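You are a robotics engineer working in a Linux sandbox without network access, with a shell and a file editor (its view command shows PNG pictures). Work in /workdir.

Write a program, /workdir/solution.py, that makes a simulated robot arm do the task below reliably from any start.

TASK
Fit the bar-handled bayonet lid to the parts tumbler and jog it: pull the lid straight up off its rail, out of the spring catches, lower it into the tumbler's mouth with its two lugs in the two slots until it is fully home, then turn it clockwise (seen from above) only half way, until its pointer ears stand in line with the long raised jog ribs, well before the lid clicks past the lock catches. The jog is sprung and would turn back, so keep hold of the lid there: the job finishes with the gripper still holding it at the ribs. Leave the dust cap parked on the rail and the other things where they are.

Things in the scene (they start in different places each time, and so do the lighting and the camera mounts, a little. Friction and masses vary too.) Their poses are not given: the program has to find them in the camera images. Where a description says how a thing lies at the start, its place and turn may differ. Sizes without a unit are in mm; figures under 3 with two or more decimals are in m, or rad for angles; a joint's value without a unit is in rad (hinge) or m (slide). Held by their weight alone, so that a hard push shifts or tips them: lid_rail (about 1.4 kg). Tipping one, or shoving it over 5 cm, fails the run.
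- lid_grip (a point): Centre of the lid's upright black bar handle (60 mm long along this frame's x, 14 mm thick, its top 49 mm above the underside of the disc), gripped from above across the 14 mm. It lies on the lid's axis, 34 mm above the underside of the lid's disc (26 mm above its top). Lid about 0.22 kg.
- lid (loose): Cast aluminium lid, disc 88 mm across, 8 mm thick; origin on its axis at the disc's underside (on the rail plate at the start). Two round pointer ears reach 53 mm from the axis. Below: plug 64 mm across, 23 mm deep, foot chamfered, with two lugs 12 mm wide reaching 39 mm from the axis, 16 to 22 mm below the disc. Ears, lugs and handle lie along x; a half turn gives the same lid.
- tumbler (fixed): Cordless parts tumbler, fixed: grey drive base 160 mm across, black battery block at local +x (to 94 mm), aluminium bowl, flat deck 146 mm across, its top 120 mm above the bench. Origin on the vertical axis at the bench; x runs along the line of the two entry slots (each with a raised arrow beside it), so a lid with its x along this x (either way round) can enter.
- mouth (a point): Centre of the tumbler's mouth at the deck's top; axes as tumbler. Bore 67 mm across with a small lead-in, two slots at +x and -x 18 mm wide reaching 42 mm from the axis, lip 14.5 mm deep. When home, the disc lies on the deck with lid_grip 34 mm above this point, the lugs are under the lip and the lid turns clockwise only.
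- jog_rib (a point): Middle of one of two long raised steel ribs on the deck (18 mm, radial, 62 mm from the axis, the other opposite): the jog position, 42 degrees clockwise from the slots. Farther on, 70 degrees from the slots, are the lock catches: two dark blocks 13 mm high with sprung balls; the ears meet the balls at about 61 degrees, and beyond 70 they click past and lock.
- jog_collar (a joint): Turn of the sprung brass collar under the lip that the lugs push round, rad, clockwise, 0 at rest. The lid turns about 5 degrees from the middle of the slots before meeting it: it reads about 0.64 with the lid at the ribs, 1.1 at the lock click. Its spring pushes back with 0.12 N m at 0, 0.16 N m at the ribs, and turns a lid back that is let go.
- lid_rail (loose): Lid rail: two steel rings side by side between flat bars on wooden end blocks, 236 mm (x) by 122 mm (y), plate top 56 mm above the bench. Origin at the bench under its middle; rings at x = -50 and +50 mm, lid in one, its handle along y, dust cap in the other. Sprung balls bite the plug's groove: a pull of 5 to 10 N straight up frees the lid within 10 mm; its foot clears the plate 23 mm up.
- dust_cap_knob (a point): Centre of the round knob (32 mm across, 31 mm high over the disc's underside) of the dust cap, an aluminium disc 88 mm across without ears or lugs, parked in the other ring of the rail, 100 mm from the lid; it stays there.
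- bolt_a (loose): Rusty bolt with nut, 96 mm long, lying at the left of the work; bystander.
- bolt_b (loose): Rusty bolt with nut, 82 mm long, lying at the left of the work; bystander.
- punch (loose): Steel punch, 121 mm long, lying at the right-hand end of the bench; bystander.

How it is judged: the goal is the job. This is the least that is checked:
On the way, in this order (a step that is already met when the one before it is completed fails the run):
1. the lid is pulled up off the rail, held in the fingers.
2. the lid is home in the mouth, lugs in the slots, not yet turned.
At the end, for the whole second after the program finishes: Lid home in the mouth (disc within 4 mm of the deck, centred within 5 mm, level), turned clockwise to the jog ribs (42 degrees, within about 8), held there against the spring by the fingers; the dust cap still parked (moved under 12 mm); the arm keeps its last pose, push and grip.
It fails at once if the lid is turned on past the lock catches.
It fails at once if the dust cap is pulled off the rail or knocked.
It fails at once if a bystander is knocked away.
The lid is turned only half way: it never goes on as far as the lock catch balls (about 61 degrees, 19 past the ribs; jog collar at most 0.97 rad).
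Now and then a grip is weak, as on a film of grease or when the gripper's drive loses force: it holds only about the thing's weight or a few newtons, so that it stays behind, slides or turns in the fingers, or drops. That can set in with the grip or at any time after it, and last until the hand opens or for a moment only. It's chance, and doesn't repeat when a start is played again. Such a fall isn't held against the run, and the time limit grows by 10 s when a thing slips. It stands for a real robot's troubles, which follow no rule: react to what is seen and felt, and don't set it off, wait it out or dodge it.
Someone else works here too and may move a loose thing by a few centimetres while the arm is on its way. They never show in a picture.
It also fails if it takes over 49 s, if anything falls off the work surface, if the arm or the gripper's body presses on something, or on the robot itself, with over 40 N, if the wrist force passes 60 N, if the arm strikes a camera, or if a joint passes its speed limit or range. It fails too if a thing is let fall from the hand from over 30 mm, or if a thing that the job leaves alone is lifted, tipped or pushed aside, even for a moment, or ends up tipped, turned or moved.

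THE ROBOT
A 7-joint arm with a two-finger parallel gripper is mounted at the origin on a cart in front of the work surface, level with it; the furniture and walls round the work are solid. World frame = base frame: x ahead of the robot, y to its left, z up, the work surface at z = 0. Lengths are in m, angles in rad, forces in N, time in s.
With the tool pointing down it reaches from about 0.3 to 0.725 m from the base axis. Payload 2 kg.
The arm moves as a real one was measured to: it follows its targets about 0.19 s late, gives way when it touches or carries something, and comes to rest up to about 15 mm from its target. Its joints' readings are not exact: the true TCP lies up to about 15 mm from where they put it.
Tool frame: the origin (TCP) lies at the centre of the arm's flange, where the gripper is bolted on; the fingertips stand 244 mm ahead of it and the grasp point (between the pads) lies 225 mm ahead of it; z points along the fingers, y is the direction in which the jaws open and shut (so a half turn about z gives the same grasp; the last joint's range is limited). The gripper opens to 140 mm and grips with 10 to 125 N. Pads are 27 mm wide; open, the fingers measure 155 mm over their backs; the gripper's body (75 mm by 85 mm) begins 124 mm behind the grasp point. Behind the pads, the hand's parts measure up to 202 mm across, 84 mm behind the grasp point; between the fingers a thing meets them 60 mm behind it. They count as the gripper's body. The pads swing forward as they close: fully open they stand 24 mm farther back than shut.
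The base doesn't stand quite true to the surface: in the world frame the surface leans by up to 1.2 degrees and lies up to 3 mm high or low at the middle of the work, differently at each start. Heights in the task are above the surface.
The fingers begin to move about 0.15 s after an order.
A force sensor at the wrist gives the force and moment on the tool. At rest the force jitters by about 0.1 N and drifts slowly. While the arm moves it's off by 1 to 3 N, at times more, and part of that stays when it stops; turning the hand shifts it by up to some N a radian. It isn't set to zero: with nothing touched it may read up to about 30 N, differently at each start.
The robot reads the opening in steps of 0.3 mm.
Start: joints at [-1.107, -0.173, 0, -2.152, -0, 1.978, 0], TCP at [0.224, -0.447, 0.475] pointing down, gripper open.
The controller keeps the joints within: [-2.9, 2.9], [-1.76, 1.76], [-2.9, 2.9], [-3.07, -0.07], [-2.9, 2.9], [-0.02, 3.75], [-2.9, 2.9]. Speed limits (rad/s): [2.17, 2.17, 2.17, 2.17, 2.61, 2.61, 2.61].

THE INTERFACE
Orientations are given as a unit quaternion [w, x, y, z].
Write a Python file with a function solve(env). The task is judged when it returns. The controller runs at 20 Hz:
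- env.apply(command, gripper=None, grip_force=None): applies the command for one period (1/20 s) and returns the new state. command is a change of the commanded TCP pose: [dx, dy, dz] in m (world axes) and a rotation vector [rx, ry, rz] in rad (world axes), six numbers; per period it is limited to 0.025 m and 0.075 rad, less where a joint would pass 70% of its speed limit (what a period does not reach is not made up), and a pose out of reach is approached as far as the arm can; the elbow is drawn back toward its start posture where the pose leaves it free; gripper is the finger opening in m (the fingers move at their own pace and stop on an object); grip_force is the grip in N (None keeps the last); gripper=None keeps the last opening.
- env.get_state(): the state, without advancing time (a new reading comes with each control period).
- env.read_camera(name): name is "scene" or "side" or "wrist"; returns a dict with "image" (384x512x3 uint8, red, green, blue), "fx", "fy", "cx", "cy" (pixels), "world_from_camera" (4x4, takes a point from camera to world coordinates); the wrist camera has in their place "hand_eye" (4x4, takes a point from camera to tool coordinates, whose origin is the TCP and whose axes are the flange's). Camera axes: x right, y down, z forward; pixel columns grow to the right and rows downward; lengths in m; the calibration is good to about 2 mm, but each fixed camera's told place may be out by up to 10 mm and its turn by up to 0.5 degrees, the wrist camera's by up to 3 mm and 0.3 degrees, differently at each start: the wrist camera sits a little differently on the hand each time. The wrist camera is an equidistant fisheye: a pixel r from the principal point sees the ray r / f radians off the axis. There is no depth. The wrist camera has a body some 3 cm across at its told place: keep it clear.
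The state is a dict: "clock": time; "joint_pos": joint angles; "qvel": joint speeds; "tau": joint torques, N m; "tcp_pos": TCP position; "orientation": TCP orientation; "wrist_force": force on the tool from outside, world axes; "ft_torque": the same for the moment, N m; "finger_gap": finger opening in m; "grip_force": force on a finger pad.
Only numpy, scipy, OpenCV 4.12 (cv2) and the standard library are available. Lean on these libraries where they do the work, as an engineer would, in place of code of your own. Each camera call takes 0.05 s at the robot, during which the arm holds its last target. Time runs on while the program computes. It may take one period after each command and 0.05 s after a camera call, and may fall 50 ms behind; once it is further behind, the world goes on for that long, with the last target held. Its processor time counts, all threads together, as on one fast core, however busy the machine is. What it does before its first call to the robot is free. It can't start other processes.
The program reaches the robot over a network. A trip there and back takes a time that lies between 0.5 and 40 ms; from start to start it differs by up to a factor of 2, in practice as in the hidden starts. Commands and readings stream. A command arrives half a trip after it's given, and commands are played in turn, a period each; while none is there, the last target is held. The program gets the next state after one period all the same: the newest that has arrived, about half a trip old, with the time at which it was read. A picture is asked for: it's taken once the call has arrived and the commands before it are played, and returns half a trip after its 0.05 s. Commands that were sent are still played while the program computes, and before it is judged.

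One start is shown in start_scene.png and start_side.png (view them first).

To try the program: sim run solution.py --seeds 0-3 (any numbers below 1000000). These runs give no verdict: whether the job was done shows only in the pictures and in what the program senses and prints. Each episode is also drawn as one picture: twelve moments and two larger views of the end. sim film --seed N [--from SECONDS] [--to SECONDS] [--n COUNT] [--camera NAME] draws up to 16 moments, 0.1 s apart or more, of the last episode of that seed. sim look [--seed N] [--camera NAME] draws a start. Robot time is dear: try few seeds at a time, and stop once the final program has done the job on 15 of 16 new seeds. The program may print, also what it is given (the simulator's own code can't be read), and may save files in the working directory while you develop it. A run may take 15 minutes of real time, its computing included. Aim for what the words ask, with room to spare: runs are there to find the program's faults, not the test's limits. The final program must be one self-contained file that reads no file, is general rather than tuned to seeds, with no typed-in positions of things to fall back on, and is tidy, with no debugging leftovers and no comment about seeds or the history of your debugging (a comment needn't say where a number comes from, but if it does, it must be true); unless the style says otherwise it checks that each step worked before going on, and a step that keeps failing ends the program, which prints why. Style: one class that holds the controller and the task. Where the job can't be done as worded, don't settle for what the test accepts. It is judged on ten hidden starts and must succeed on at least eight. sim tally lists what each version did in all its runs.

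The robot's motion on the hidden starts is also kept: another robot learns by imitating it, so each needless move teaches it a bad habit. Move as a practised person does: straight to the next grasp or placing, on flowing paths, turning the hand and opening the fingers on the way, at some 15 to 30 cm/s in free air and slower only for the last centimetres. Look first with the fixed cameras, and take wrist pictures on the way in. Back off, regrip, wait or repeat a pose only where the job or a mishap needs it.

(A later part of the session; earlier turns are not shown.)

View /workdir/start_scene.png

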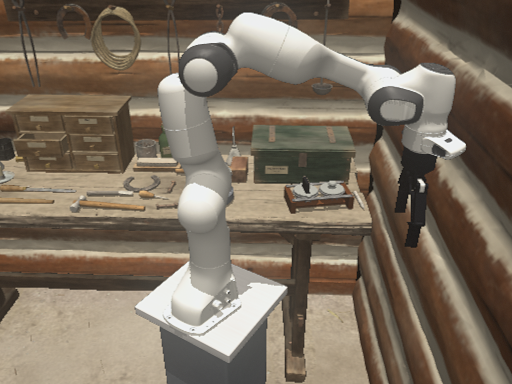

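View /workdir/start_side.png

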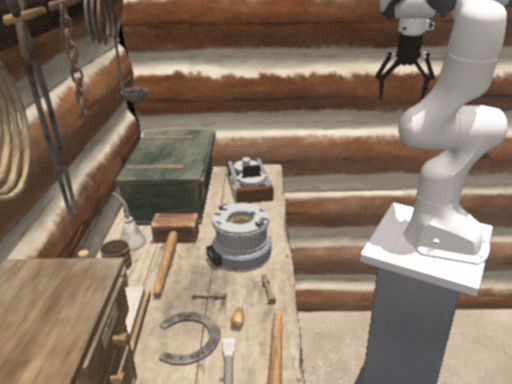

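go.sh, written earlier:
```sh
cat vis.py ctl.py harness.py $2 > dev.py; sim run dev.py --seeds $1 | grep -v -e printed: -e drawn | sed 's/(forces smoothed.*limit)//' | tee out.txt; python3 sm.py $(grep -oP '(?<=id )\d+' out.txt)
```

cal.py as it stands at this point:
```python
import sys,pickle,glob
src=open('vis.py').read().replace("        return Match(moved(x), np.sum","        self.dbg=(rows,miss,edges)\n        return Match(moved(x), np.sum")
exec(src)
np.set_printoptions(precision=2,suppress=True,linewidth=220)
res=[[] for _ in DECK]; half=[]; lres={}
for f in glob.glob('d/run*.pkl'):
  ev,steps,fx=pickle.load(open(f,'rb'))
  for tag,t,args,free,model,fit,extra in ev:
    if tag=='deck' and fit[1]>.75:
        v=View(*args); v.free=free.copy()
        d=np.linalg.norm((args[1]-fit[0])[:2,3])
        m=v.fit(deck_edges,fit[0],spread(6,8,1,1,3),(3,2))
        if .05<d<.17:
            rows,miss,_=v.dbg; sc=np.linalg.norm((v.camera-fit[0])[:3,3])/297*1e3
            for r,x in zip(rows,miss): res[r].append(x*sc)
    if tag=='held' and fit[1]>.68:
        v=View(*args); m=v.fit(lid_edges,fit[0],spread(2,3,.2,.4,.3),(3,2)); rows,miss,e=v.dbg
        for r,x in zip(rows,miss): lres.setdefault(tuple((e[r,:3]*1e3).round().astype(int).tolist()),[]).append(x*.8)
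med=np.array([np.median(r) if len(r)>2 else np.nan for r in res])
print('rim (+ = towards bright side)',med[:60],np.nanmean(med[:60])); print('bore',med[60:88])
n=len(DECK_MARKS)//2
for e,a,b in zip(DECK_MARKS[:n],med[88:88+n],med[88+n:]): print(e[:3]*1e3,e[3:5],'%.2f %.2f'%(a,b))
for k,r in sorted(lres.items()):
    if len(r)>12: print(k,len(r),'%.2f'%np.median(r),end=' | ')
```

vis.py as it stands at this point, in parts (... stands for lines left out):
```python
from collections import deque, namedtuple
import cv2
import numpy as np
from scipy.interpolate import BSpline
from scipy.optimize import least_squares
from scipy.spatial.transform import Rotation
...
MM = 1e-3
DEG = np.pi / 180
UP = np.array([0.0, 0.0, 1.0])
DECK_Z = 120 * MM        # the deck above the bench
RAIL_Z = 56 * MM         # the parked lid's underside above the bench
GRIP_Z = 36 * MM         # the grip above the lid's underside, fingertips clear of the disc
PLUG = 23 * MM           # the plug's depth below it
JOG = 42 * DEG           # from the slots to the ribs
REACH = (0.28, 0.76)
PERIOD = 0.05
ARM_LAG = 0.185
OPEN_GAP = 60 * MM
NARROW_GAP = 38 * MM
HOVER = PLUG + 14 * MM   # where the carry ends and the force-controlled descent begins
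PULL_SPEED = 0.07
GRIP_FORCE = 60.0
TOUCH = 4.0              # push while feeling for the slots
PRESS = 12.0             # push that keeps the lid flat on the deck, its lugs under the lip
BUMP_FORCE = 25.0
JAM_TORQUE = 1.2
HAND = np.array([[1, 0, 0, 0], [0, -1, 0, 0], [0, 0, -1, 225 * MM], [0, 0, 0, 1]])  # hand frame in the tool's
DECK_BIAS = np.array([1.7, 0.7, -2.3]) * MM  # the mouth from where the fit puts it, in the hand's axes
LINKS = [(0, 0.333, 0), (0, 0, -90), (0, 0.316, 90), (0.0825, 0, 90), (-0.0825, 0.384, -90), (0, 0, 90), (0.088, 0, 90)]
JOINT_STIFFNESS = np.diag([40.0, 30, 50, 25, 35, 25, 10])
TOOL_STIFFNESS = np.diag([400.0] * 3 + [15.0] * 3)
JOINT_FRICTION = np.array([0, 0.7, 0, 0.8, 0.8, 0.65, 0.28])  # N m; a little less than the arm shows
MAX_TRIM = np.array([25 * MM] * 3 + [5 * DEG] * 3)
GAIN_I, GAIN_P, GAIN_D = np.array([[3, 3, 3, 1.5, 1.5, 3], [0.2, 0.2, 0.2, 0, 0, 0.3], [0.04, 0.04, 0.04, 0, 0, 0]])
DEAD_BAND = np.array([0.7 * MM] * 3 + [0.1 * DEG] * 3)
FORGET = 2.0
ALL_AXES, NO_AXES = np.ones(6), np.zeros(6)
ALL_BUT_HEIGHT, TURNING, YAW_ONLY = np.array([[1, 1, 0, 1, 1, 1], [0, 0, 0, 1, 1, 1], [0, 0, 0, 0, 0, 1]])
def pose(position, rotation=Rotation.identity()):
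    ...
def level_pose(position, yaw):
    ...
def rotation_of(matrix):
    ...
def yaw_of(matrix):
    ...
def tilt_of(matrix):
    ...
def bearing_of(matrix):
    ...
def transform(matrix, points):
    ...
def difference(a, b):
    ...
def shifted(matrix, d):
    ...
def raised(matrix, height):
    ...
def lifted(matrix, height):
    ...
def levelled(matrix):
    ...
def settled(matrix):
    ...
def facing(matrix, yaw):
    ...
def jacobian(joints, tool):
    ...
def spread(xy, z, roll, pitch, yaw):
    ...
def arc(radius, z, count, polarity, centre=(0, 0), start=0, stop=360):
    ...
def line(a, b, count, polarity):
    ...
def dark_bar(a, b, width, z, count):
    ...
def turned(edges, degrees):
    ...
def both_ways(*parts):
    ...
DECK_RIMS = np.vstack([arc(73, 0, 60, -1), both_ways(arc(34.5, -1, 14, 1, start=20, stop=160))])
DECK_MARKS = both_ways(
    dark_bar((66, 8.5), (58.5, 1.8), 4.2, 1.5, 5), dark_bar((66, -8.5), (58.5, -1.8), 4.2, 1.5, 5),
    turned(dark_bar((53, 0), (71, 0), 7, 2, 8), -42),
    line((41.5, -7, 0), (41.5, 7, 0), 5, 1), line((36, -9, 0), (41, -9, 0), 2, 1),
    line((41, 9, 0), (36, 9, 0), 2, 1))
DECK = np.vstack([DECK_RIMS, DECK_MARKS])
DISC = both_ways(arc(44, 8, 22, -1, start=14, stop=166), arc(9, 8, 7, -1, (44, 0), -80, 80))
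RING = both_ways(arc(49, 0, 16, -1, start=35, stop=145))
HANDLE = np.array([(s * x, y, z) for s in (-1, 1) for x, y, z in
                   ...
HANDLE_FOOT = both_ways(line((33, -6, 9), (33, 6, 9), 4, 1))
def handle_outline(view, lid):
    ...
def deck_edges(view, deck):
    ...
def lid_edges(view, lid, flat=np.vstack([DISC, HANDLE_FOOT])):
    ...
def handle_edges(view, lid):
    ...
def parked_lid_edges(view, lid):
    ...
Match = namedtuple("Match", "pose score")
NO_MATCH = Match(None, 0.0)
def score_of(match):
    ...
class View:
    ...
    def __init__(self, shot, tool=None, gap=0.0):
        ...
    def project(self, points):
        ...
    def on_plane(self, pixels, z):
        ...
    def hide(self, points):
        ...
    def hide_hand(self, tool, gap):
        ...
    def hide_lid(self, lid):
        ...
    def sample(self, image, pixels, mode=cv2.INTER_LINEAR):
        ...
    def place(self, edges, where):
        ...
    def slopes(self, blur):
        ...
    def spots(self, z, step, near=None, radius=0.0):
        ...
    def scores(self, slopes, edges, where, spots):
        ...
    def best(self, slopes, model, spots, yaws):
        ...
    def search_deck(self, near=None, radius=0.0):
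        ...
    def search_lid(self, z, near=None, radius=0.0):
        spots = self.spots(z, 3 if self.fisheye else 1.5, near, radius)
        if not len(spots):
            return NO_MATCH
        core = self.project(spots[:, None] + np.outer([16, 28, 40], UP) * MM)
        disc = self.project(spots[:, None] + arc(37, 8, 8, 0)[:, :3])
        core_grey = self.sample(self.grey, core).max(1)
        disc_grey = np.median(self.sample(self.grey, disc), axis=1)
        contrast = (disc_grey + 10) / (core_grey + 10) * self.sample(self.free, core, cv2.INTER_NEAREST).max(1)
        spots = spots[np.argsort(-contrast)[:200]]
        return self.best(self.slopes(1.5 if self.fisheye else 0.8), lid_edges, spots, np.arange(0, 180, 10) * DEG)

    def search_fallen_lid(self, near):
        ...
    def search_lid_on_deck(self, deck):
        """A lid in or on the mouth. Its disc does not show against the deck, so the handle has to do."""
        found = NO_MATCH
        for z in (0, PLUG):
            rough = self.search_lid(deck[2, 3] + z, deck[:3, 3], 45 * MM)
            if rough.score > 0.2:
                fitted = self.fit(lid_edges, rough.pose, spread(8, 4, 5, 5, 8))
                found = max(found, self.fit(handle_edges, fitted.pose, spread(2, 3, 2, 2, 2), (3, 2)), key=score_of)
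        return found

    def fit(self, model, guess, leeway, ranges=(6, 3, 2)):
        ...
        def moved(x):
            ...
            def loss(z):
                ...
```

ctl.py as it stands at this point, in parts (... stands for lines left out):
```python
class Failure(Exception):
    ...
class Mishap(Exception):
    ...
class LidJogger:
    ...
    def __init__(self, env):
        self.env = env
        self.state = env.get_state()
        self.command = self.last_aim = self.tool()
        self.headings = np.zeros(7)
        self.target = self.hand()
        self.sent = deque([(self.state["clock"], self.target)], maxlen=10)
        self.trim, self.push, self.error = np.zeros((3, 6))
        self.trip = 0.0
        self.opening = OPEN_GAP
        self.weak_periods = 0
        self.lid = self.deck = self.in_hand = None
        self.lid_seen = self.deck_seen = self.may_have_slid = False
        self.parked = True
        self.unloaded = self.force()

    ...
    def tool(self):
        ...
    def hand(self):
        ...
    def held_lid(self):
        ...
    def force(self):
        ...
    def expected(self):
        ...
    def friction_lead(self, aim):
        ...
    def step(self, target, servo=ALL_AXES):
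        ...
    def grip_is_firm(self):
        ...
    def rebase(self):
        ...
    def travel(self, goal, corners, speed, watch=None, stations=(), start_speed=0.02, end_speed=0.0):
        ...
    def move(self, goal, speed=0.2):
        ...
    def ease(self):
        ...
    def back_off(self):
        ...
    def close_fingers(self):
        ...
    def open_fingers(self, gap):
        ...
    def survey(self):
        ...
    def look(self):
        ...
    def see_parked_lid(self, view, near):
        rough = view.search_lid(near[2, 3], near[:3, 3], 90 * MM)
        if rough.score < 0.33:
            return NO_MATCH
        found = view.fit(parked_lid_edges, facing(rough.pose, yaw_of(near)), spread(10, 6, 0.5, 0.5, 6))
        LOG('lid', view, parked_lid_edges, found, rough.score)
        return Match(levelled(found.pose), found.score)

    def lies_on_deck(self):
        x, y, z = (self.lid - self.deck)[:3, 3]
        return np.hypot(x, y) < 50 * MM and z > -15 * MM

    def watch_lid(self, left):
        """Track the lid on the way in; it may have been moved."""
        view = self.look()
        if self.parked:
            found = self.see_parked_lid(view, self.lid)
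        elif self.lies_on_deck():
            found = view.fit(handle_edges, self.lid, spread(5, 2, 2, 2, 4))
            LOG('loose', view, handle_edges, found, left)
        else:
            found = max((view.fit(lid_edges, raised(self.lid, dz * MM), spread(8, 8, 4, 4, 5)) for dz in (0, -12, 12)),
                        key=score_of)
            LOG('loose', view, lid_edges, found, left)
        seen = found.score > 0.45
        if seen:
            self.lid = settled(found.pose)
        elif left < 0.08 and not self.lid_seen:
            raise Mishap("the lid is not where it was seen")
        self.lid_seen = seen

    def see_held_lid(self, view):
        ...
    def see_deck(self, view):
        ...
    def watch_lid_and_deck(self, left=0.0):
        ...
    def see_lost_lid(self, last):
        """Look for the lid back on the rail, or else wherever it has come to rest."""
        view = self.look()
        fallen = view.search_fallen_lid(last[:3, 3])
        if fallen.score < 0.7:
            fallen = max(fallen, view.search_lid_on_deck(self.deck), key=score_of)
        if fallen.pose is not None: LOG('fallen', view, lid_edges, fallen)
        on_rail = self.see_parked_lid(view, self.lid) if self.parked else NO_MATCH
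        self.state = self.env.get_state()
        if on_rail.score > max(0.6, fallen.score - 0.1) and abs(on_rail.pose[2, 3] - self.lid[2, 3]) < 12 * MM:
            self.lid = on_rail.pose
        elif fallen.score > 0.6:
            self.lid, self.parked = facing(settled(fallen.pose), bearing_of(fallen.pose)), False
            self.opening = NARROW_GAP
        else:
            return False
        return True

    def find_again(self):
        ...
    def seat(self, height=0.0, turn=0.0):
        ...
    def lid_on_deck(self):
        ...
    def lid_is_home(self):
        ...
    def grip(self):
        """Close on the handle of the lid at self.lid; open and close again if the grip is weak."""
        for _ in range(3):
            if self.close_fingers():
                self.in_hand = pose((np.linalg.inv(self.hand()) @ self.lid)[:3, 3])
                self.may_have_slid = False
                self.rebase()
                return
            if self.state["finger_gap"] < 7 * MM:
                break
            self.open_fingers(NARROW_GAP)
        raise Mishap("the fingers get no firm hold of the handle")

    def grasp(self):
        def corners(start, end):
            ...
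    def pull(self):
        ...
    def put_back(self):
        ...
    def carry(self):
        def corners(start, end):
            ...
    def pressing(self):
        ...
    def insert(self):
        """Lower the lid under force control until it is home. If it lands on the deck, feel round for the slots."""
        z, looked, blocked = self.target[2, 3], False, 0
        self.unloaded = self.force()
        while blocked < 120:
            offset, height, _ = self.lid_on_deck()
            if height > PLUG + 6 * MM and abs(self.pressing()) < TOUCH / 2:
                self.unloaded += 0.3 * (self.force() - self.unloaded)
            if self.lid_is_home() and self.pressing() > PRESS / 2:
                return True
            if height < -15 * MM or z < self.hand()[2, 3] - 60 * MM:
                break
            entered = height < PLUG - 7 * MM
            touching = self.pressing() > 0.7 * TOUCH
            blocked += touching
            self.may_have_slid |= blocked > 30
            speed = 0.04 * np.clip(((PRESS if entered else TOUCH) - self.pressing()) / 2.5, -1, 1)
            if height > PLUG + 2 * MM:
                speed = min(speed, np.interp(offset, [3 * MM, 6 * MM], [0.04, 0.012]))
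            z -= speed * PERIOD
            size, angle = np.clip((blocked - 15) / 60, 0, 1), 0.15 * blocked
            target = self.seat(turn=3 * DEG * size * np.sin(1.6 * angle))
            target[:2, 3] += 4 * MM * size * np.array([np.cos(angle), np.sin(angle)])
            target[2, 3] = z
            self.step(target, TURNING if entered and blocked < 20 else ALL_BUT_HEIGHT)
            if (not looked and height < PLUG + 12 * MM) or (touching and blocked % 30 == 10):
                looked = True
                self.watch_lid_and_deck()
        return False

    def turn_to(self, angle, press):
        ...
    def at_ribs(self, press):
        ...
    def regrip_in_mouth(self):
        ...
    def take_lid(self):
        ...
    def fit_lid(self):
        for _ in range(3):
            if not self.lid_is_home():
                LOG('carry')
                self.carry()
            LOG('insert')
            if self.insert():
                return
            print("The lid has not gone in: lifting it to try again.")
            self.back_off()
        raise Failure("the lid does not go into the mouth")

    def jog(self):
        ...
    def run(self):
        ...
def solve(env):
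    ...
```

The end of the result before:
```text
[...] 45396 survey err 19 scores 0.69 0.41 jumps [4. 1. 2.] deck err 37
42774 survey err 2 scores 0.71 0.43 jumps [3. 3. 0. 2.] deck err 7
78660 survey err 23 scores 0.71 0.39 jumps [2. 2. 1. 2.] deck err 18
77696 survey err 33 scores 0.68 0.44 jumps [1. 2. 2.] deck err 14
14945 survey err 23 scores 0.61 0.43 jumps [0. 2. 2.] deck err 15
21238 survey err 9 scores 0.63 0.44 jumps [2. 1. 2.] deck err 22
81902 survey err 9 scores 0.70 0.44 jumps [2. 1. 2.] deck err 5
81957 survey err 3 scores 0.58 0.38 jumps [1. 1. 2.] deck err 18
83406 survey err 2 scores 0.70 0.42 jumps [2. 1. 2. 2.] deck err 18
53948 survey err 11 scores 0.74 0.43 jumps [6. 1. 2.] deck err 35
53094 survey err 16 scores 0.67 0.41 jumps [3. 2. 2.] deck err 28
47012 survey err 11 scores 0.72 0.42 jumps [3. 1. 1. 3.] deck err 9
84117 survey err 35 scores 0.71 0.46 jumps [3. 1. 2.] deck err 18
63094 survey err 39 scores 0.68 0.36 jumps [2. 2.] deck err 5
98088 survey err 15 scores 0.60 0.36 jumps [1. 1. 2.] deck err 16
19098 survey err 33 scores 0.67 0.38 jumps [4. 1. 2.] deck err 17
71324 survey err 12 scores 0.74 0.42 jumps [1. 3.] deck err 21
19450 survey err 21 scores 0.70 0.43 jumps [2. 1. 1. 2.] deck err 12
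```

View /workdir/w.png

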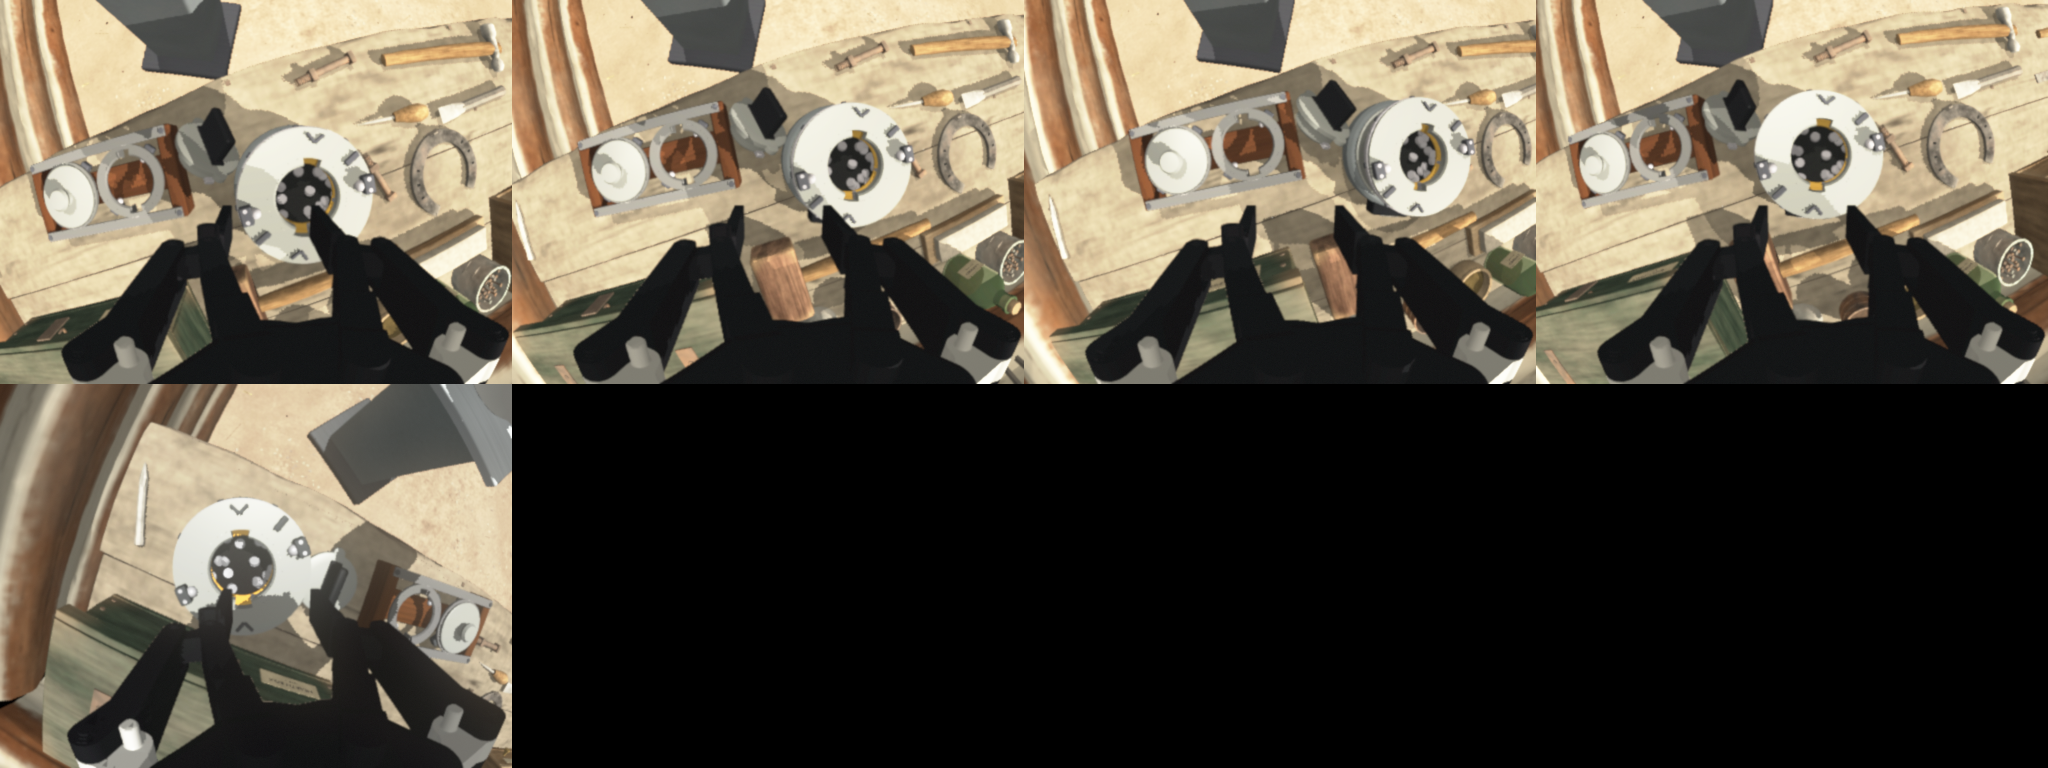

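```bash
cd /workdir; python3 - <<'E'
import pickle,glob
exec(open('vis.py').read())
good=[]
for f in glob.glob('d/run*.pkl'):
    ev,_,fx=pickle.load(open(f,'rb'))
    for e in ev:
        if e[0] in('lid','loose'):
            v=View(*e[2]); p=e[5][0][None,:3,3]
            core=v.project(p[:,None]+np.outer([16,28,40],UP)*MM); disc=v.project(p[:,None]+arc(37,8,8,0)[:,:3])
            c=(np.median(v.sample(v.grey,disc))+10)/(v.sample(v.grey,core).max()+10)
            if e[5][1]<.6 or c<2.2: print(f,e[0],'%.1f s %.2f c %.2f'%(e[1],e[5][1],c))
            else: good.append(c)
    s=[e for e in ev if e[0]=='survey'][0][6][0]/1e3
    cs=[]
    for n in ('side','scene'):
        v=View(fx[n]); m=v.search_lid(RAIL_Z); p=m.pose[None,:3,3]
        core=v.project(p[:,None]+np.outer([16,28,40],UP)*MM); disc=v.project(p[:,None]+arc(37,8,8,0)[:,:3])
        cs.append('%.2f/%.2f'%(m.score,(np.median(v.sample(v.grey,disc))+10)/(v.sample(v.grey,core).max()+10)))
    print(cs,end=' ')
print(np.percentile(good,[0,5,50]))
E
```

```text
['0.70/5.77', '0.68/3.15'] ['0.55/4.68', '0.61/3.38'] ['0.66/3.78', '0.55/3.02'] ['0.71/6.47', '0.65/3.61'] d/run16471.pkl lid 2.4 s 0.30 c 2.43
['0.52/2.54', '0.68/3.49'] d/run59065.pkl lid 3.7 s 0.65 c 2.19
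['0.72/4.79', '0.44/2.19'] ['0.50/1.95', '0.62/2.61'] ['0.62/5.59', '0.60/3.14'] d/run10573.pkl lid 2.9 s 0.80 c 2.09
d/run10573.pkl lid 3.5 s 0.88 c 1.87
d/run10573.pkl loose 8.5 s 0.89 c 1.49
d/run10573.pkl loose 8.8 s 0.86 c 2.05
['0.71/5.45', '0.63/3.39'] ['0.62/4.13', '0.68/3.71'] d/run44632.pkl lid 3.2 s 0.66 c 2.17
d/run44632.pkl lid 7.0 s 0.55 c 6.03
d/run44632.pkl lid 7.5 s 0.56 c 3.85
['0.66/3.97', '0.67/3.02'] d/run26155.pkl lid 3.2 s 0.88 c 1.89
d/run26155.pkl lid 4.0 s 0.86 c 2.04
['0.72/5.23', '0.38/2.12'] ['0.69/2.95', '0.42/1.60'] ['0.71/7.24', '0.55/2.94'] d/run78660.pkl lid 4.0 s 0.77 c 1.79
d/run78660.pkl lid 4.3 s 0.76 c 1.68
['0.71/5.24', '0.44/1.86'] ['0.54/2.91', '0.68/4.42'] d/run14945.pkl lid 2.3 s 0.35 c 1.97
d/run14945.pkl lid 2.7 s 0.74 c 2.03
['0.55/2.40', '0.65/3.07'] ['0.63/3.81', '0.62/3.22'] ['0.70/5.63', '0.68/3.02'] d/run81957.pkl lid 2.9 s 0.85 c 2.17
['0.58/2.72', '0.58/2.14'] ['0.69/4.24', '0.55/3.32'] d/run53948.pkl lid 3.0 s 0.52 c 4.22
['0.74/4.93', '0.42/1.81'] d/run53094.pkl lid 2.6 s 0.84 c 2.06
d/run53094.pkl lid 3.8 s 0.73 c 1.96
d/run53094.pkl lid 7.1 s 0.55 c 0.98
d/run53094.pkl loose 7.4 s 0.81 c 1.50
d/run53094.pkl loose 7.8 s 0.86 c 1.73
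['0.67/4.36', '0.45/1.95'] ['0.72/6.49', '0.40/1.92'] d/run84117.pkl lid 4.0 s 0.86 c 2.00
['0.71/3.44', '0.40/2.13'] ['0.65/2.38', '0.68/3.57'] ['0.59/3.12', '0.60/2.83'] d/run19098.pkl lid 2.7 s 0.30 c 2.04
['0.67/3.31', '0.64/4.17'] ['0.72/5.10', '0.74/3.78'] ['0.70/4.46', '0.68/3.44'] [2.21223426 2.39777192 3.20715094]
```

```bash
cd /workdir; python3 - <<'E'
s=open('vis.py').read()
def rep(a,b):
    global s
    assert a in s,a
    s=s.replace(a,b)
rep('''        spots = spots[np.argsort(-contrast)[:200]]
''','''        darkest = np.argsort(-contrast)[:200]
        spots = spots[darkest[contrast[darkest] > 1.3]]  # the dust cap's knob is as bright as its disc
        if not len(spots):
            return NO_MATCH
''')
open('vis.py','w').write(s)
s=open('ctl.py').read()
rep("seen = found.score > 0.45","seen = found.score > 0.5")
open('ctl.py','w').write(s)
E
cat > fault3.py <<'E'
_F={'n':0,'on':True}
_wl=LidJogger.watch_lid
def _w(self,left):
    if _F['on'] and left>.075:
        _wl(self,left); 
        if self.lid_seen: self.lid=shifted(self.lid,np.array([.02,-.029,0,0,0,0]))
    else: _F['on']=False; _wl(self,left)
LidJogger.watch_lid=_w
def FAULT(me,g,f):
    if _F['n']==0 and me.in_hand is not None and me.deck_seen and me.lid_on_deck()[0]<.004 and me.lid_on_deck()[1]<.045: _F['n']=1
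    if 0<_F['n']<5: _F['n']+=1; return .04,f
    if _F['n']==5: _F['n']=6; me.in_hand=None; me.lid=me.hand()@pose([0,0,-.036]); raise Mishap('injected')
    return g,f
E
bash go.sh 30-31 fault3.py; id=$(grep -oP '(?<=id )\d+' out.txt|head -1); python3 an.py $id 2.9 5 2 | cut -c1-150 | grep -v -e held -e deck
```

```text
seed 30: ran (15.2 s, 0.4 s of it while the program computed)
  peaks : {'wrist_N': 29.15, 'joint_speed': 0.34}
    Trying again: injected
    The lid is home and held 42 degrees from the slots.
    id 00844 end 13.9
seed 31: ran (15.47 s, 0.39 s of it while the program computed)
  peaks : {'wrist_N': 20.03, 'joint_speed': 0.4}
    Trying again: injected
    The lid has not gone in: lifting it to try again.
    The lid has not gone in: lifting it to try again.
    The lid has not gone in: lifting it to try again.
    Stopped: the lid does not go into the mouth
    id 43022 end 14.2
2 run
00844 t pull 9.5 carry 5.0 ins 9.5 jog 12.4 end 13.8 | hover err 9.8 entry err -1.0 Fz at entry -1.0 Mz 0.34 final [10.9 -8.5 -5.7] -41.5 inhand z -34 min lid s 0.73 deck s 0.90 slid 1 weak [7.9]
43022 NO JOG [8.8, 10.7]
== 00844
0.34 --- survey (array([585.3, -19.8,  56.0]), np.float32(0.6273013), array([470.9, 365.1, 120.0]), np.float32(0.47980186))
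0.34 --- grasp 
2.72 lid [592.2 -23.3  55.1] yaw 18.4 tilt [-0.2  0.4] s 0.75 | 0.6739466786384583
2.92    [587.0 -20.7 183.8] y19.4 e[-16.7  21.3  33.1  -0.2  -0.5   0.6] tr[ 0.1  0.1 -0.1  0.0  0.0  0.0] F[0.0 0.0 0.0] M[0.0 0.0 0.0] g60.0 0
2.99 lid [591.2 -24.1  56.0] yaw 17.7 tilt [-0.3  0.4] s 0.77 | 0.5801138281822205
3.09    [598.3 -37.1 153.7] y18.6 e[ 0.1 -2.9  7.9 -0.0 -0.1  0.3] tr[ 0.5 -0.6 -0.2  0.0  0.0  0.1] F[-1.4 -3.6 -1.2] M[-39.6  -7.3  -3.9] g60.0 0
3.19    [600.0 -42.7 145.2] y18.0 e[  4.9 -12.9   5.7   0.2   0.1   0.0] tr[ 1.0 -0.8 -0.1  0.0  0.0  0.1] F[-1.4 -4.0 -0.6] M[-49.4  -6.5  -4.6] g60.
3.29    [599.5 -40.9 142.0] y18.2 e[  6.1 -13.6  10.6   0.2   0.1   0.3] tr[ 1.1 -0.2  0.5 -0.0  0.0  0.2] F[-2.4 -3.5  1.0] M[-38.3  -5.9  -1.2] g60.
3.39    [599.1 -34.0 138.4] y18.3 e[ 6.7 -8.1 14.9  0.2  0.0  0.6] tr[ 0.8  0.9  1.1 -0.0  0.0  0.2] F[-1.5 -2.4  0.6] M[-24.0  -5.2  -4.6] g60.0 0
3.49    [597.6 -27.1 132.4] y18.4 e[ 5.7 -1.9 19.9  0.1 -0.1  0.7] tr[-0.0  1.4  1.2 -0.0  0.0  0.1] F[-1.5 -2.9  0.3] M[-16.8  -5.4  -2.8] g60.0 0
3.57 lid [589.7 -21.5  56.5] yaw 17.7 tilt [-0.3  0.2] s 0.73 | 0.5977611541748047
3.67    [593.3 -23.0 118.2] y18.2 e[ 2.4  0.5 11.1 -0.0 -0.1  0.5] tr[-0.6  0.9  1.2 -0.0  0.0  0.0] F[-2.3 -1.3 -0.4] M[-20.3  -0.8  -3.8] g60.0 0
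3.77    [591.7 -24.3 111.5] y18.0 e[ 1.4 -1.6  9.9  0.0  0.0  0.3] tr[-0.7  0.5  0.9 -0.0  0.0 -0.1] F[-1.5 -2.9 -0.8] M[-27.5  -1.5  -4.7] g60.0 0
3.87    [591.4 -25.1 106.4] y17.9 e[ 1.3 -3.0 10.3  0.0  0.0  0.2] tr[-0.7  0.5  0.9 -0.0  0.0 -0.1] F[-2.8 -3.1  0.0] M[-31.0  -3.5  -3.9] g60.0 0
3.97    [591.0 -24.2 101.7] y17.8 e[ 1.1 -2.4  9.2 -0.0  0.0  0.1] tr[-0.7  0.8  1.0 -0.0  0.0 -0.1] F[-1.9 -2.5 -0.4] M[-27.3  -3.8  -4.6] g60.0 0
4.07    [590.5 -22.7  97.4] y17.8 e[ 0.8 -1.2  4.9 -0.0 -0.0  0.1] tr[-0.7  0.9  1.0 -0.0  0.0 -0.1] F[-2.4 -2.6 -0.7] M[-23.8  -4.9  -4.4] g60.0 0
4.17    [589.7 -21.8  93.8] y17.9 e[ 0.1 -0.3  1.3 -0.1  0.0  0.2] tr[-0.7  0.9  1.0 -0.0  0.0 -0.1] F[-2.3 -3.2 -0.6] M[-21.4  -3.4  -3.1] g60.0 0
4.27    [589.2 -22.1  92.2] y17.9 e[-0.5 -0.6 -0.3 -0.2  0.1  0.2] tr[-0.7  0.9  0.9 -0.0  0.0 -0.2] F[-2.1 -2.6 -0.1] M[-23.7  -3.4  -2.3] g43.9 0
4.37    [589.2 -22.7  91.9] y17.9 e[-0.5 -1.2 -0.6 -0.3  0.1  0.1] tr[-0.7  1.0  0.9  0.0  0.0 -0.2] F[-3.8  1.3  0.1] M[ 86.2  39.2 -26.6] g19.0 0
4.42 --- pull 
4.47    [589.5 -20.5  92.6] y18.0 e[-0.1  0.8 -3.6 -0.0  0.0  0.1] tr[-0.6  0.8  0.7  0.3  0.0 -0.4] F[-1.4 -2.8 -1.3] M[-11.8   6.8  -2.4] g12.3 60
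4.57    [589.4 -20.4  92.5] y18.0 e[ -0.2   0.9 -10.8  -0.1   0.0   0.1] tr[-0.6  0.7  0.7  0.3  0.0 -0.4] F[-2.1 -2.5 -0.9] M[-21.9   3.9  -1.7] g12.
4.67    [589.3 -20.3  93.1] y17.7 e[ -0.3   1.0 -17.1   0.1   0.1  -0.2] tr[-0.6  0.6  0.7  0.3  0.0 -0.4] F[-2.0 -2.4 -2.8] M[-22.2  -5.6  -4.4] g12.
4.77    [589.5 -21.1  95.2] y17.5 e[ -0.2   0.2 -22.0   0.3   0.3  -0.4] tr[-0.6  0.6  0.7  0.3  0.0 -0.3] F[-2.0 -2.5 -5.2] M[-24.9 -16.8  -3.8] g12.
4.87    [589.3 -21.7  98.6] y17.5 e[ -0.3  -0.4 -25.6   0.5   0.5  -0.4] tr[-0.6  0.6  0.7  0.3 -0.0 -0.3] F[-1.7 -2.7 -5.0] M[-25.4 -10.8  -4.3] g12.
4.99 --- carry 
7.49 --- insert 
8.24 fallen [473.7 358.0 108.4] yaw 34.2 tilt [2.6 7.2] s 0.79 | None
8.44 --- grasp 
8.57 loose [473.6 358.0 108.5] yaw 34.2 tilt [2.5 7.2] s 0.91 | 0.039040962438277156
8.76 loose [473.5 357.4 108.3] yaw 34.0 tilt [2.6 7.3] s 0.93 | 0.028597924689106814
9.46 --- pull 
9.46 --- insert 
12.41 SLID [476.4 360.1 119.1] yaw 36.5 tilt [-1.9 -1.6] s 0.48 | [ -7.1  -0.8 -27.7] yaw -0.0 tilt [-0.7  0.0]
12.41 --- jog
```

```bash
cd /workdir; python3 an.py 00844 | tail -12 | cut -c1-130;  python3 an.py 43022,00844 | grep -B3 -A22 -m1 fallen | cut -c1-130; python3 - <<'E'
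import cv2
im=cv2.imread('v.png'); print(im.shape); cv2.imwrite('v.png',im[640:1920])
E
```

View /workdir/v.png

```text
9.46 --- pull 
9.46 --- insert 
9.59 held [474.3 358.3 109.7] yaw 34.2 tilt [2.2 7.1] s 0.47 | [ -2.2   0.6 -41.2] yaw 0.0 tilt [-0.1  0.0]
9.59 deck [473.5 357.5 118.3] yaw 36.9 tilt [-0.1 -0.0] s 0.92 | True
10.82 held [477.6 363.5 105.5] yaw 36.9 tilt [-1.0 -0.3] s 0.40 | [ -5.5   0.9 -41.2] yaw -0.0 tilt [0.0 0.0]
10.82 deck [472.3 356.7 118.6] yaw 36.7 tilt [ 0.0 -0.1] s 0.93 | True
12.41 held [477.2 362.8 105.8] yaw 36.5 tilt [-1.3 -1.2] s 0.37 | [ -5.4   0.8 -41.1] yaw 0.0 tilt [0.0 0.0]
12.41 SLID [476.4 360.1 119.1] yaw 36.5 tilt [-1.9 -1.6] s 0.48 | [ -7.1  -0.8 -27.7] yaw -0.0 tilt [-0.7  0.0]
12.41 deck [471.7 356.2 118.5] yaw 36.7 tilt [ 0.0 -0.1] s 0.91 | True
12.41 --- jog 
13.89 held [474.6 356.6 116.2] yaw -5.0 tilt [-2.2 -0.1] s 0.59 | [ -9.5  -1.0 -30.1] yaw 0.0 tilt [-0.6  0.0]
13.89 deck [471.3 356.2 118.4] yaw 36.8 tilt [-0.0  0.0] s 0.90 | True
8.30 held [642.2 -42.7 182.2] yaw 27.5 tilt [-0.1  0.2] s 0.80 | [ -0.7   2.4 -36.8] yaw 0.3 tilt [-0.1 -0.1]
8.30 deck [652.1 -67.5 130.1] yaw 28.7 tilt [-0.1  0.0] s 0.93 | True
8.55 --- insert 
9.18 fallen [651.3 -68.8 111.2] yaw 31.0 tilt [5.0 7.9] s 0.73 | None
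9.39 --- grasp 
9.52 loose [651.3 -68.8 111.9] yaw 30.9 tilt [4.7 7.6] s 0.75 | 0.05591778769701791
9.84 loose [650.7 -70.0 108.6] yaw 30.2 tilt [6.8 9.2] s 0.69 | 0.027573311440950845
10.54 --- pull 
10.54 --- insert 
11.04 --- insert 
11.18 held [652.1 -67.9 128.7] yaw 30.3 tilt [5.9 9.0] s 0.51 | [ -2.7   2.6 -48.6] yaw -0.0 tilt [ 0.0 -0.0]
11.18 SLID [652.6 -67.4 131.4] yaw 30.4 tilt [5.7 8.8] s 0.62 | [ -2.5   2.6 -45.8] yaw 0.0 tilt [-0.3 -0.0]
11.18 deck [653.4 -67.0 128.1] yaw 28.3 tilt [-0.1 -0.0] s 0.92 | True
12.68 --- insert 
12.80 held [653.1 -68.0 127.1] yaw 28.8 tilt [-0.3 -0.4] s 0.67 | [ -2.6   2.4 -47.4] yaw 0.1 tilt [-0.3 -0.0]
12.80 SLID [653.2 -67.4 124.2] yaw 28.8 tilt [-0.9 -0.8] s 0.81 | [ -2.2   2.8 -50.3] yaw 0.1 tilt [-1.0 -0.0]
12.80 deck [651.6 -67.7 126.5] yaw 28.3 tilt [-0.0 -0.1] s 0.80 | True
== 00844
0.34 --- survey (array([585.3, -19.8,  56.0]), np.float32(0.6273013), array([470.9, 365.1, 120.0]), np.float32(0.47980186))
0.34 --- grasp 
2.72 lid [592.2 -23.3  55.1] yaw 18.4 tilt [-0.2  0.4] s 0.75 | 0.6739466786384583
2.99 lid [591.2 -24.1  56.0] yaw 17.7 tilt [-0.3  0.4] s 0.77 | 0.5801138281822205
3.57 lid [589.7 -21.5  56.5] yaw 17.7 tilt [-0.3  0.2] s 0.73 | 0.5977611541748047
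4.42 --- pull 
4.99 held [590.0 -22.2  70.1] yaw 17.6 tilt [ 0.6 -0.2] s 0.83 | [  0.5  -1.0 -33.1] yaw 0.0 tilt [ 0.0 -0.0]
4.99 --- carry 
(2880, 1920, 3)
```

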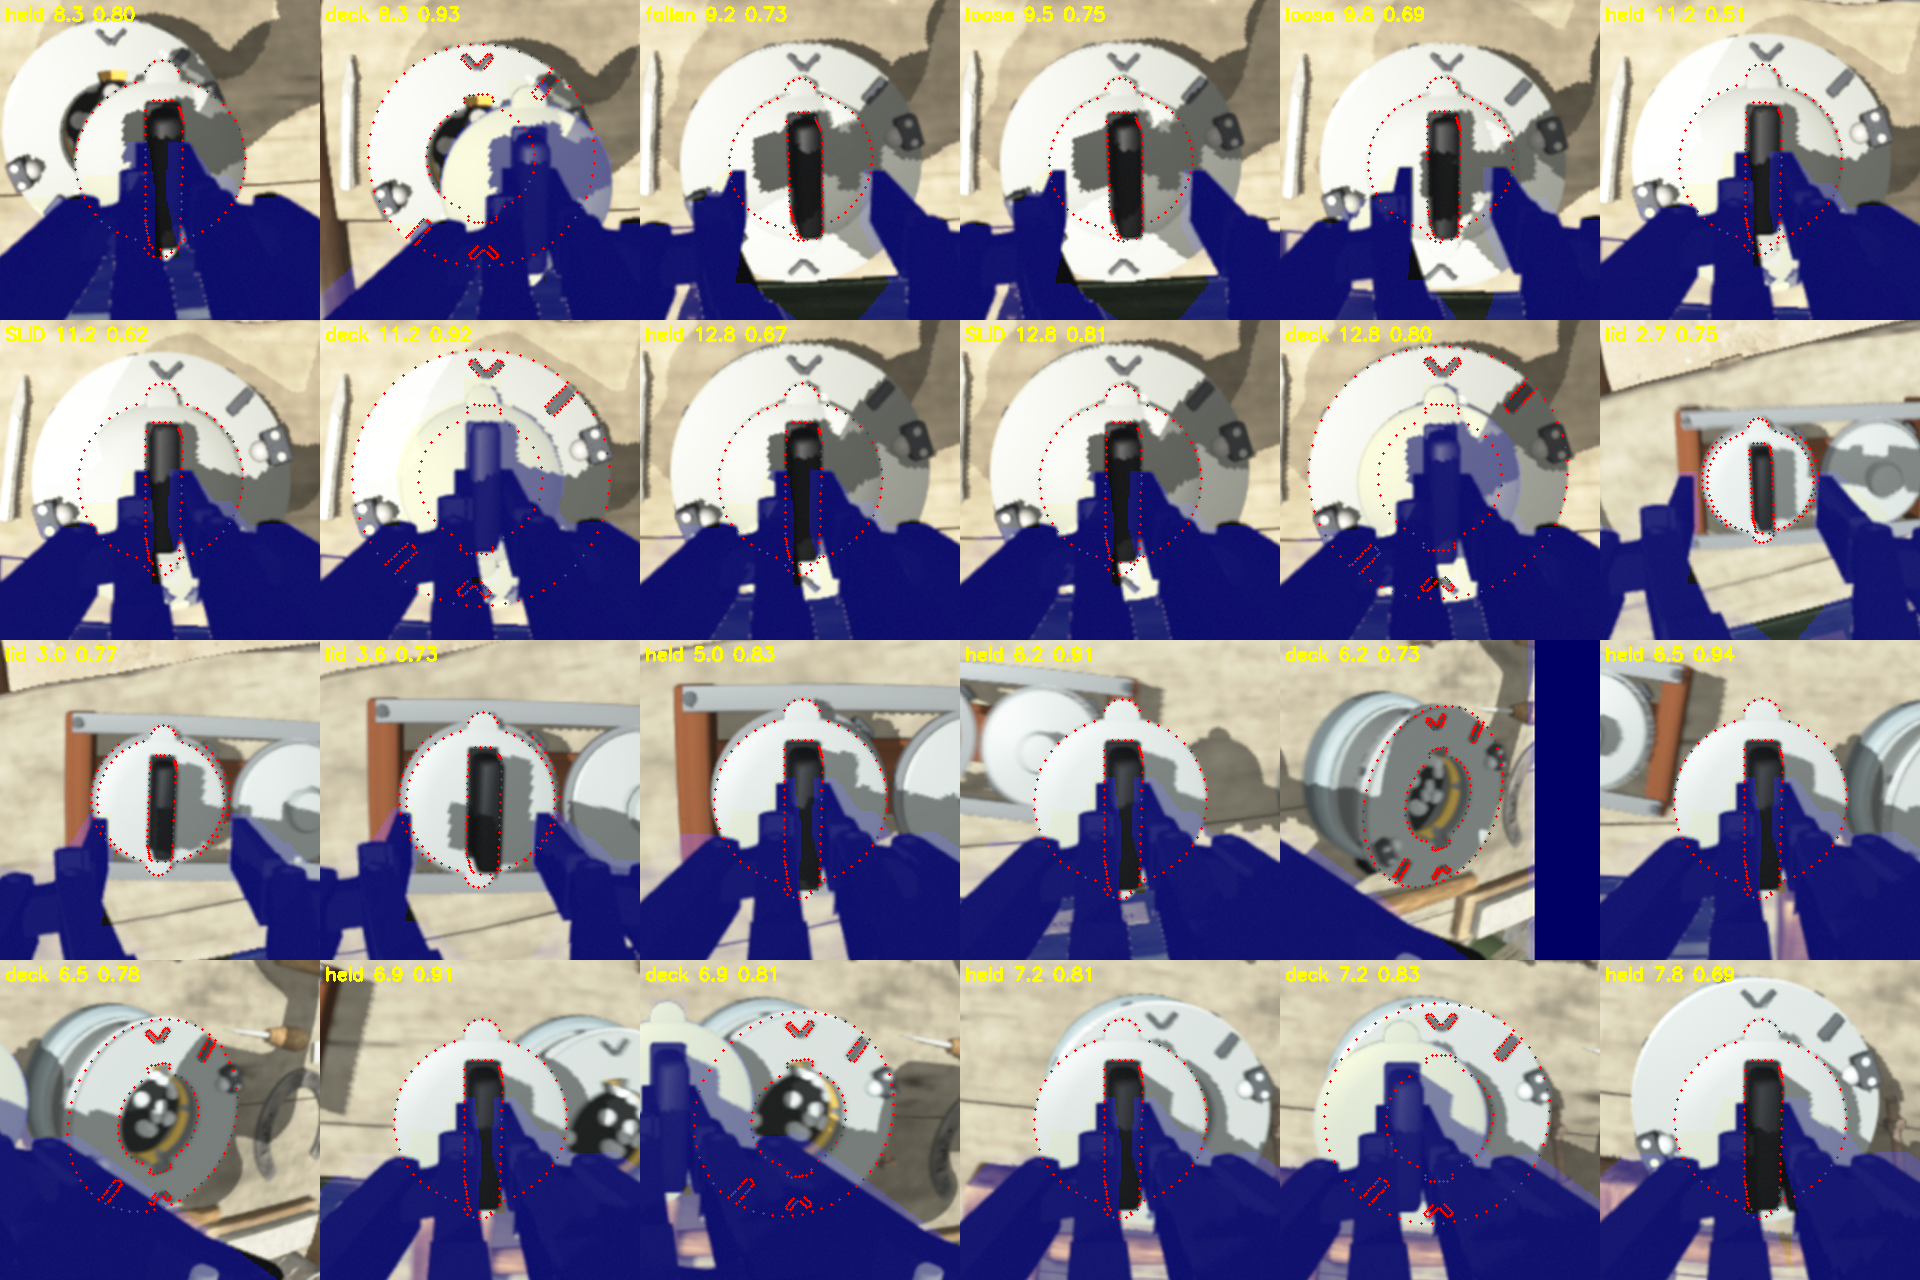

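```bash
cd /workdir; python3 - <<'E'
s=open('vis.py').read()
def rep(a,b):
    global s
    assert a in s,a
    s=s.replace(a,b)
rep('''        """A lid in or on the mouth. Its disc does not show against the deck, so the handle has to do."""''','''        """A lid that is home in the mouth or stands on the deck. Its disc hardly shows against
        the deck, so the handle has to do, at one of these two heights."""''')
rep('''                fitted = self.fit(lid_edges, rough.pose, spread(8, 4, 5, 5, 8))
                found = max(found, self.fit(handle_edges, fitted.pose, spread(2, 3, 2, 2, 2), (3, 2)), key=score_of)
''','''                found = max(found, self.fit(handle_edges, rough.pose, spread(8, 0.3, 0.3, 0.3, 8)), key=score_of)
''')
open('vis.py','w').write(s)
s=open('ctl.py').read()
rep('''    def lies_on_deck(self):
        x, y, z = (self.lid - self.deck)[:3, 3]
        return np.hypot(x, y) < 50 * MM and z > -15 * MM
''','''    def over_mouth(self, lid):
        return np.linalg.norm((lid - self.deck)[:2, 3]) < 45 * MM
''')
rep("elif self.lies_on_deck():","elif self.over_mouth(self.lid):")
rep("spread(5, 2, 2, 2, 4)","spread(5, 0.3, 0.3, 0.3, 4)")
rep('''        if fallen.score < 0.7:
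            fallen = max(fallen, view.search_lid_on_deck(self.deck), key=score_of)
''','''        if fallen.score < 0.7 or (self.over_mouth(fallen.pose) and fallen.pose[2, 3] < self.deck[2, 3] + 5 * MM):
            on_deck = view.search_lid_on_deck(self.deck)
            fallen = on_deck if on_deck.score > 0.6 else fallen
''')
rep('''        for _ in range(3):
            if self.close_fingers():''','''        self.unloaded = self.force()
        for _ in range(3):
            if self.close_fingers():''')
rep('''        self.unloaded = self.force()
        while blocked''','''        if not self.lid_is_home():
            self.unloaded = self.force()
        while blocked''')
open('ctl.py','w').write(s)
E
sed -i "s/'on':True/'on':False/" fault3.py; bash go.sh 30-31 fault3.py; python3 an.py 43022,00844 | grep -e fallen -e loose; bash go.sh 32 fault2.py
```

```text
seed 30: ran (14.03 s, 0.48 s of it while the program computed)
  peaks : {'wrist_N': 11.77, 'joint_speed': 0.34}
    Trying again: injected
    The lid is home and held 42 degrees from the slots.
    id 00844 end 12.7
seed 31: ran (15.54 s, 0.72 s of it while the program computed)
  peaks : {'wrist_N': 14.52, 'joint_speed': 0.4}
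    Trying again: injected
    Trying again: the lid slid out of the fingers
    The lid is home and held 42 degrees from the slots.
    id 43022 end 14.2
2 run
00844 t pull 8.6 carry 9.1 ins 9.7 jog 11.2 end 12.6 | hover err 2.4 entry err 2.2 Fz at entry 5.2 Mz 0.26 final [ 3.1 -1.1 -2.9] -41.7 inhand z -61 min lid s 0.74 deck s 0.94 slid 1 weak [7.5]
43022 t pull 12.2 carry 5.5 ins 12.2 jog 12.7 end 14.1 | hover err 2.9 entry err -1.0 Fz at entry -1.0 Mz 0.47 final [  4.0  -2.6 -10.8] -41.8 inhand z -38 min lid s 0.78 deck s 0.90 slid 0 weak [8.4, 10.3]
8.78 fallen [653.3 -66.2 151.0] yaw 29.9 tilt [ 0.1 -0.1] s 0.70 | None
9.17 loose [651.0 -67.7 150.9] yaw 30.4 tilt [ 0.1 -0.1] s 0.69 | 0.015094682194393676
10.89 fallen [650.3 -66.5 128.0] yaw 30.0 tilt [-0.1  0.1] s 0.74 | None
11.25 loose [650.5 -66.2 128.0] yaw 30.1 tilt [-0.1  0.1] s 0.76 | 0.051559896177236844
11.53 loose [650.1 -66.2 128.0] yaw 30.0 tilt [-0.1  0.1] s 0.70 | 0.029858836405817078
7.87 fallen [474.5 358.9 140.2] yaw 37.1 tilt [-0.0  0.0] s 0.81 | None
8.26 loose [474.4 358.9 140.2] yaw 37.2 tilt [-0.0  0.0] s 0.81 | 0.0016648184332114517
seed 32: ran (11.04 s, 0.23 s of it while the program computed)
  peaks : {'wrist_N': 14.08, 'joint_speed': 0.34}
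    The lid is home and held 42 degrees from the slots.
    id 89112 end 9.7
1 run
89112 t pull 4.6 carry 5.1 ins 7.0 jog 8.3 end 9.6 | hover err 3.5 entry err 1.4 Fz at entry 0.7 Mz 0.46 final [ 2.5 -1.2 -2.0] -41.7 inhand z -32 min lid s 0.75 deck s 0.91 slid 0 weak []
```

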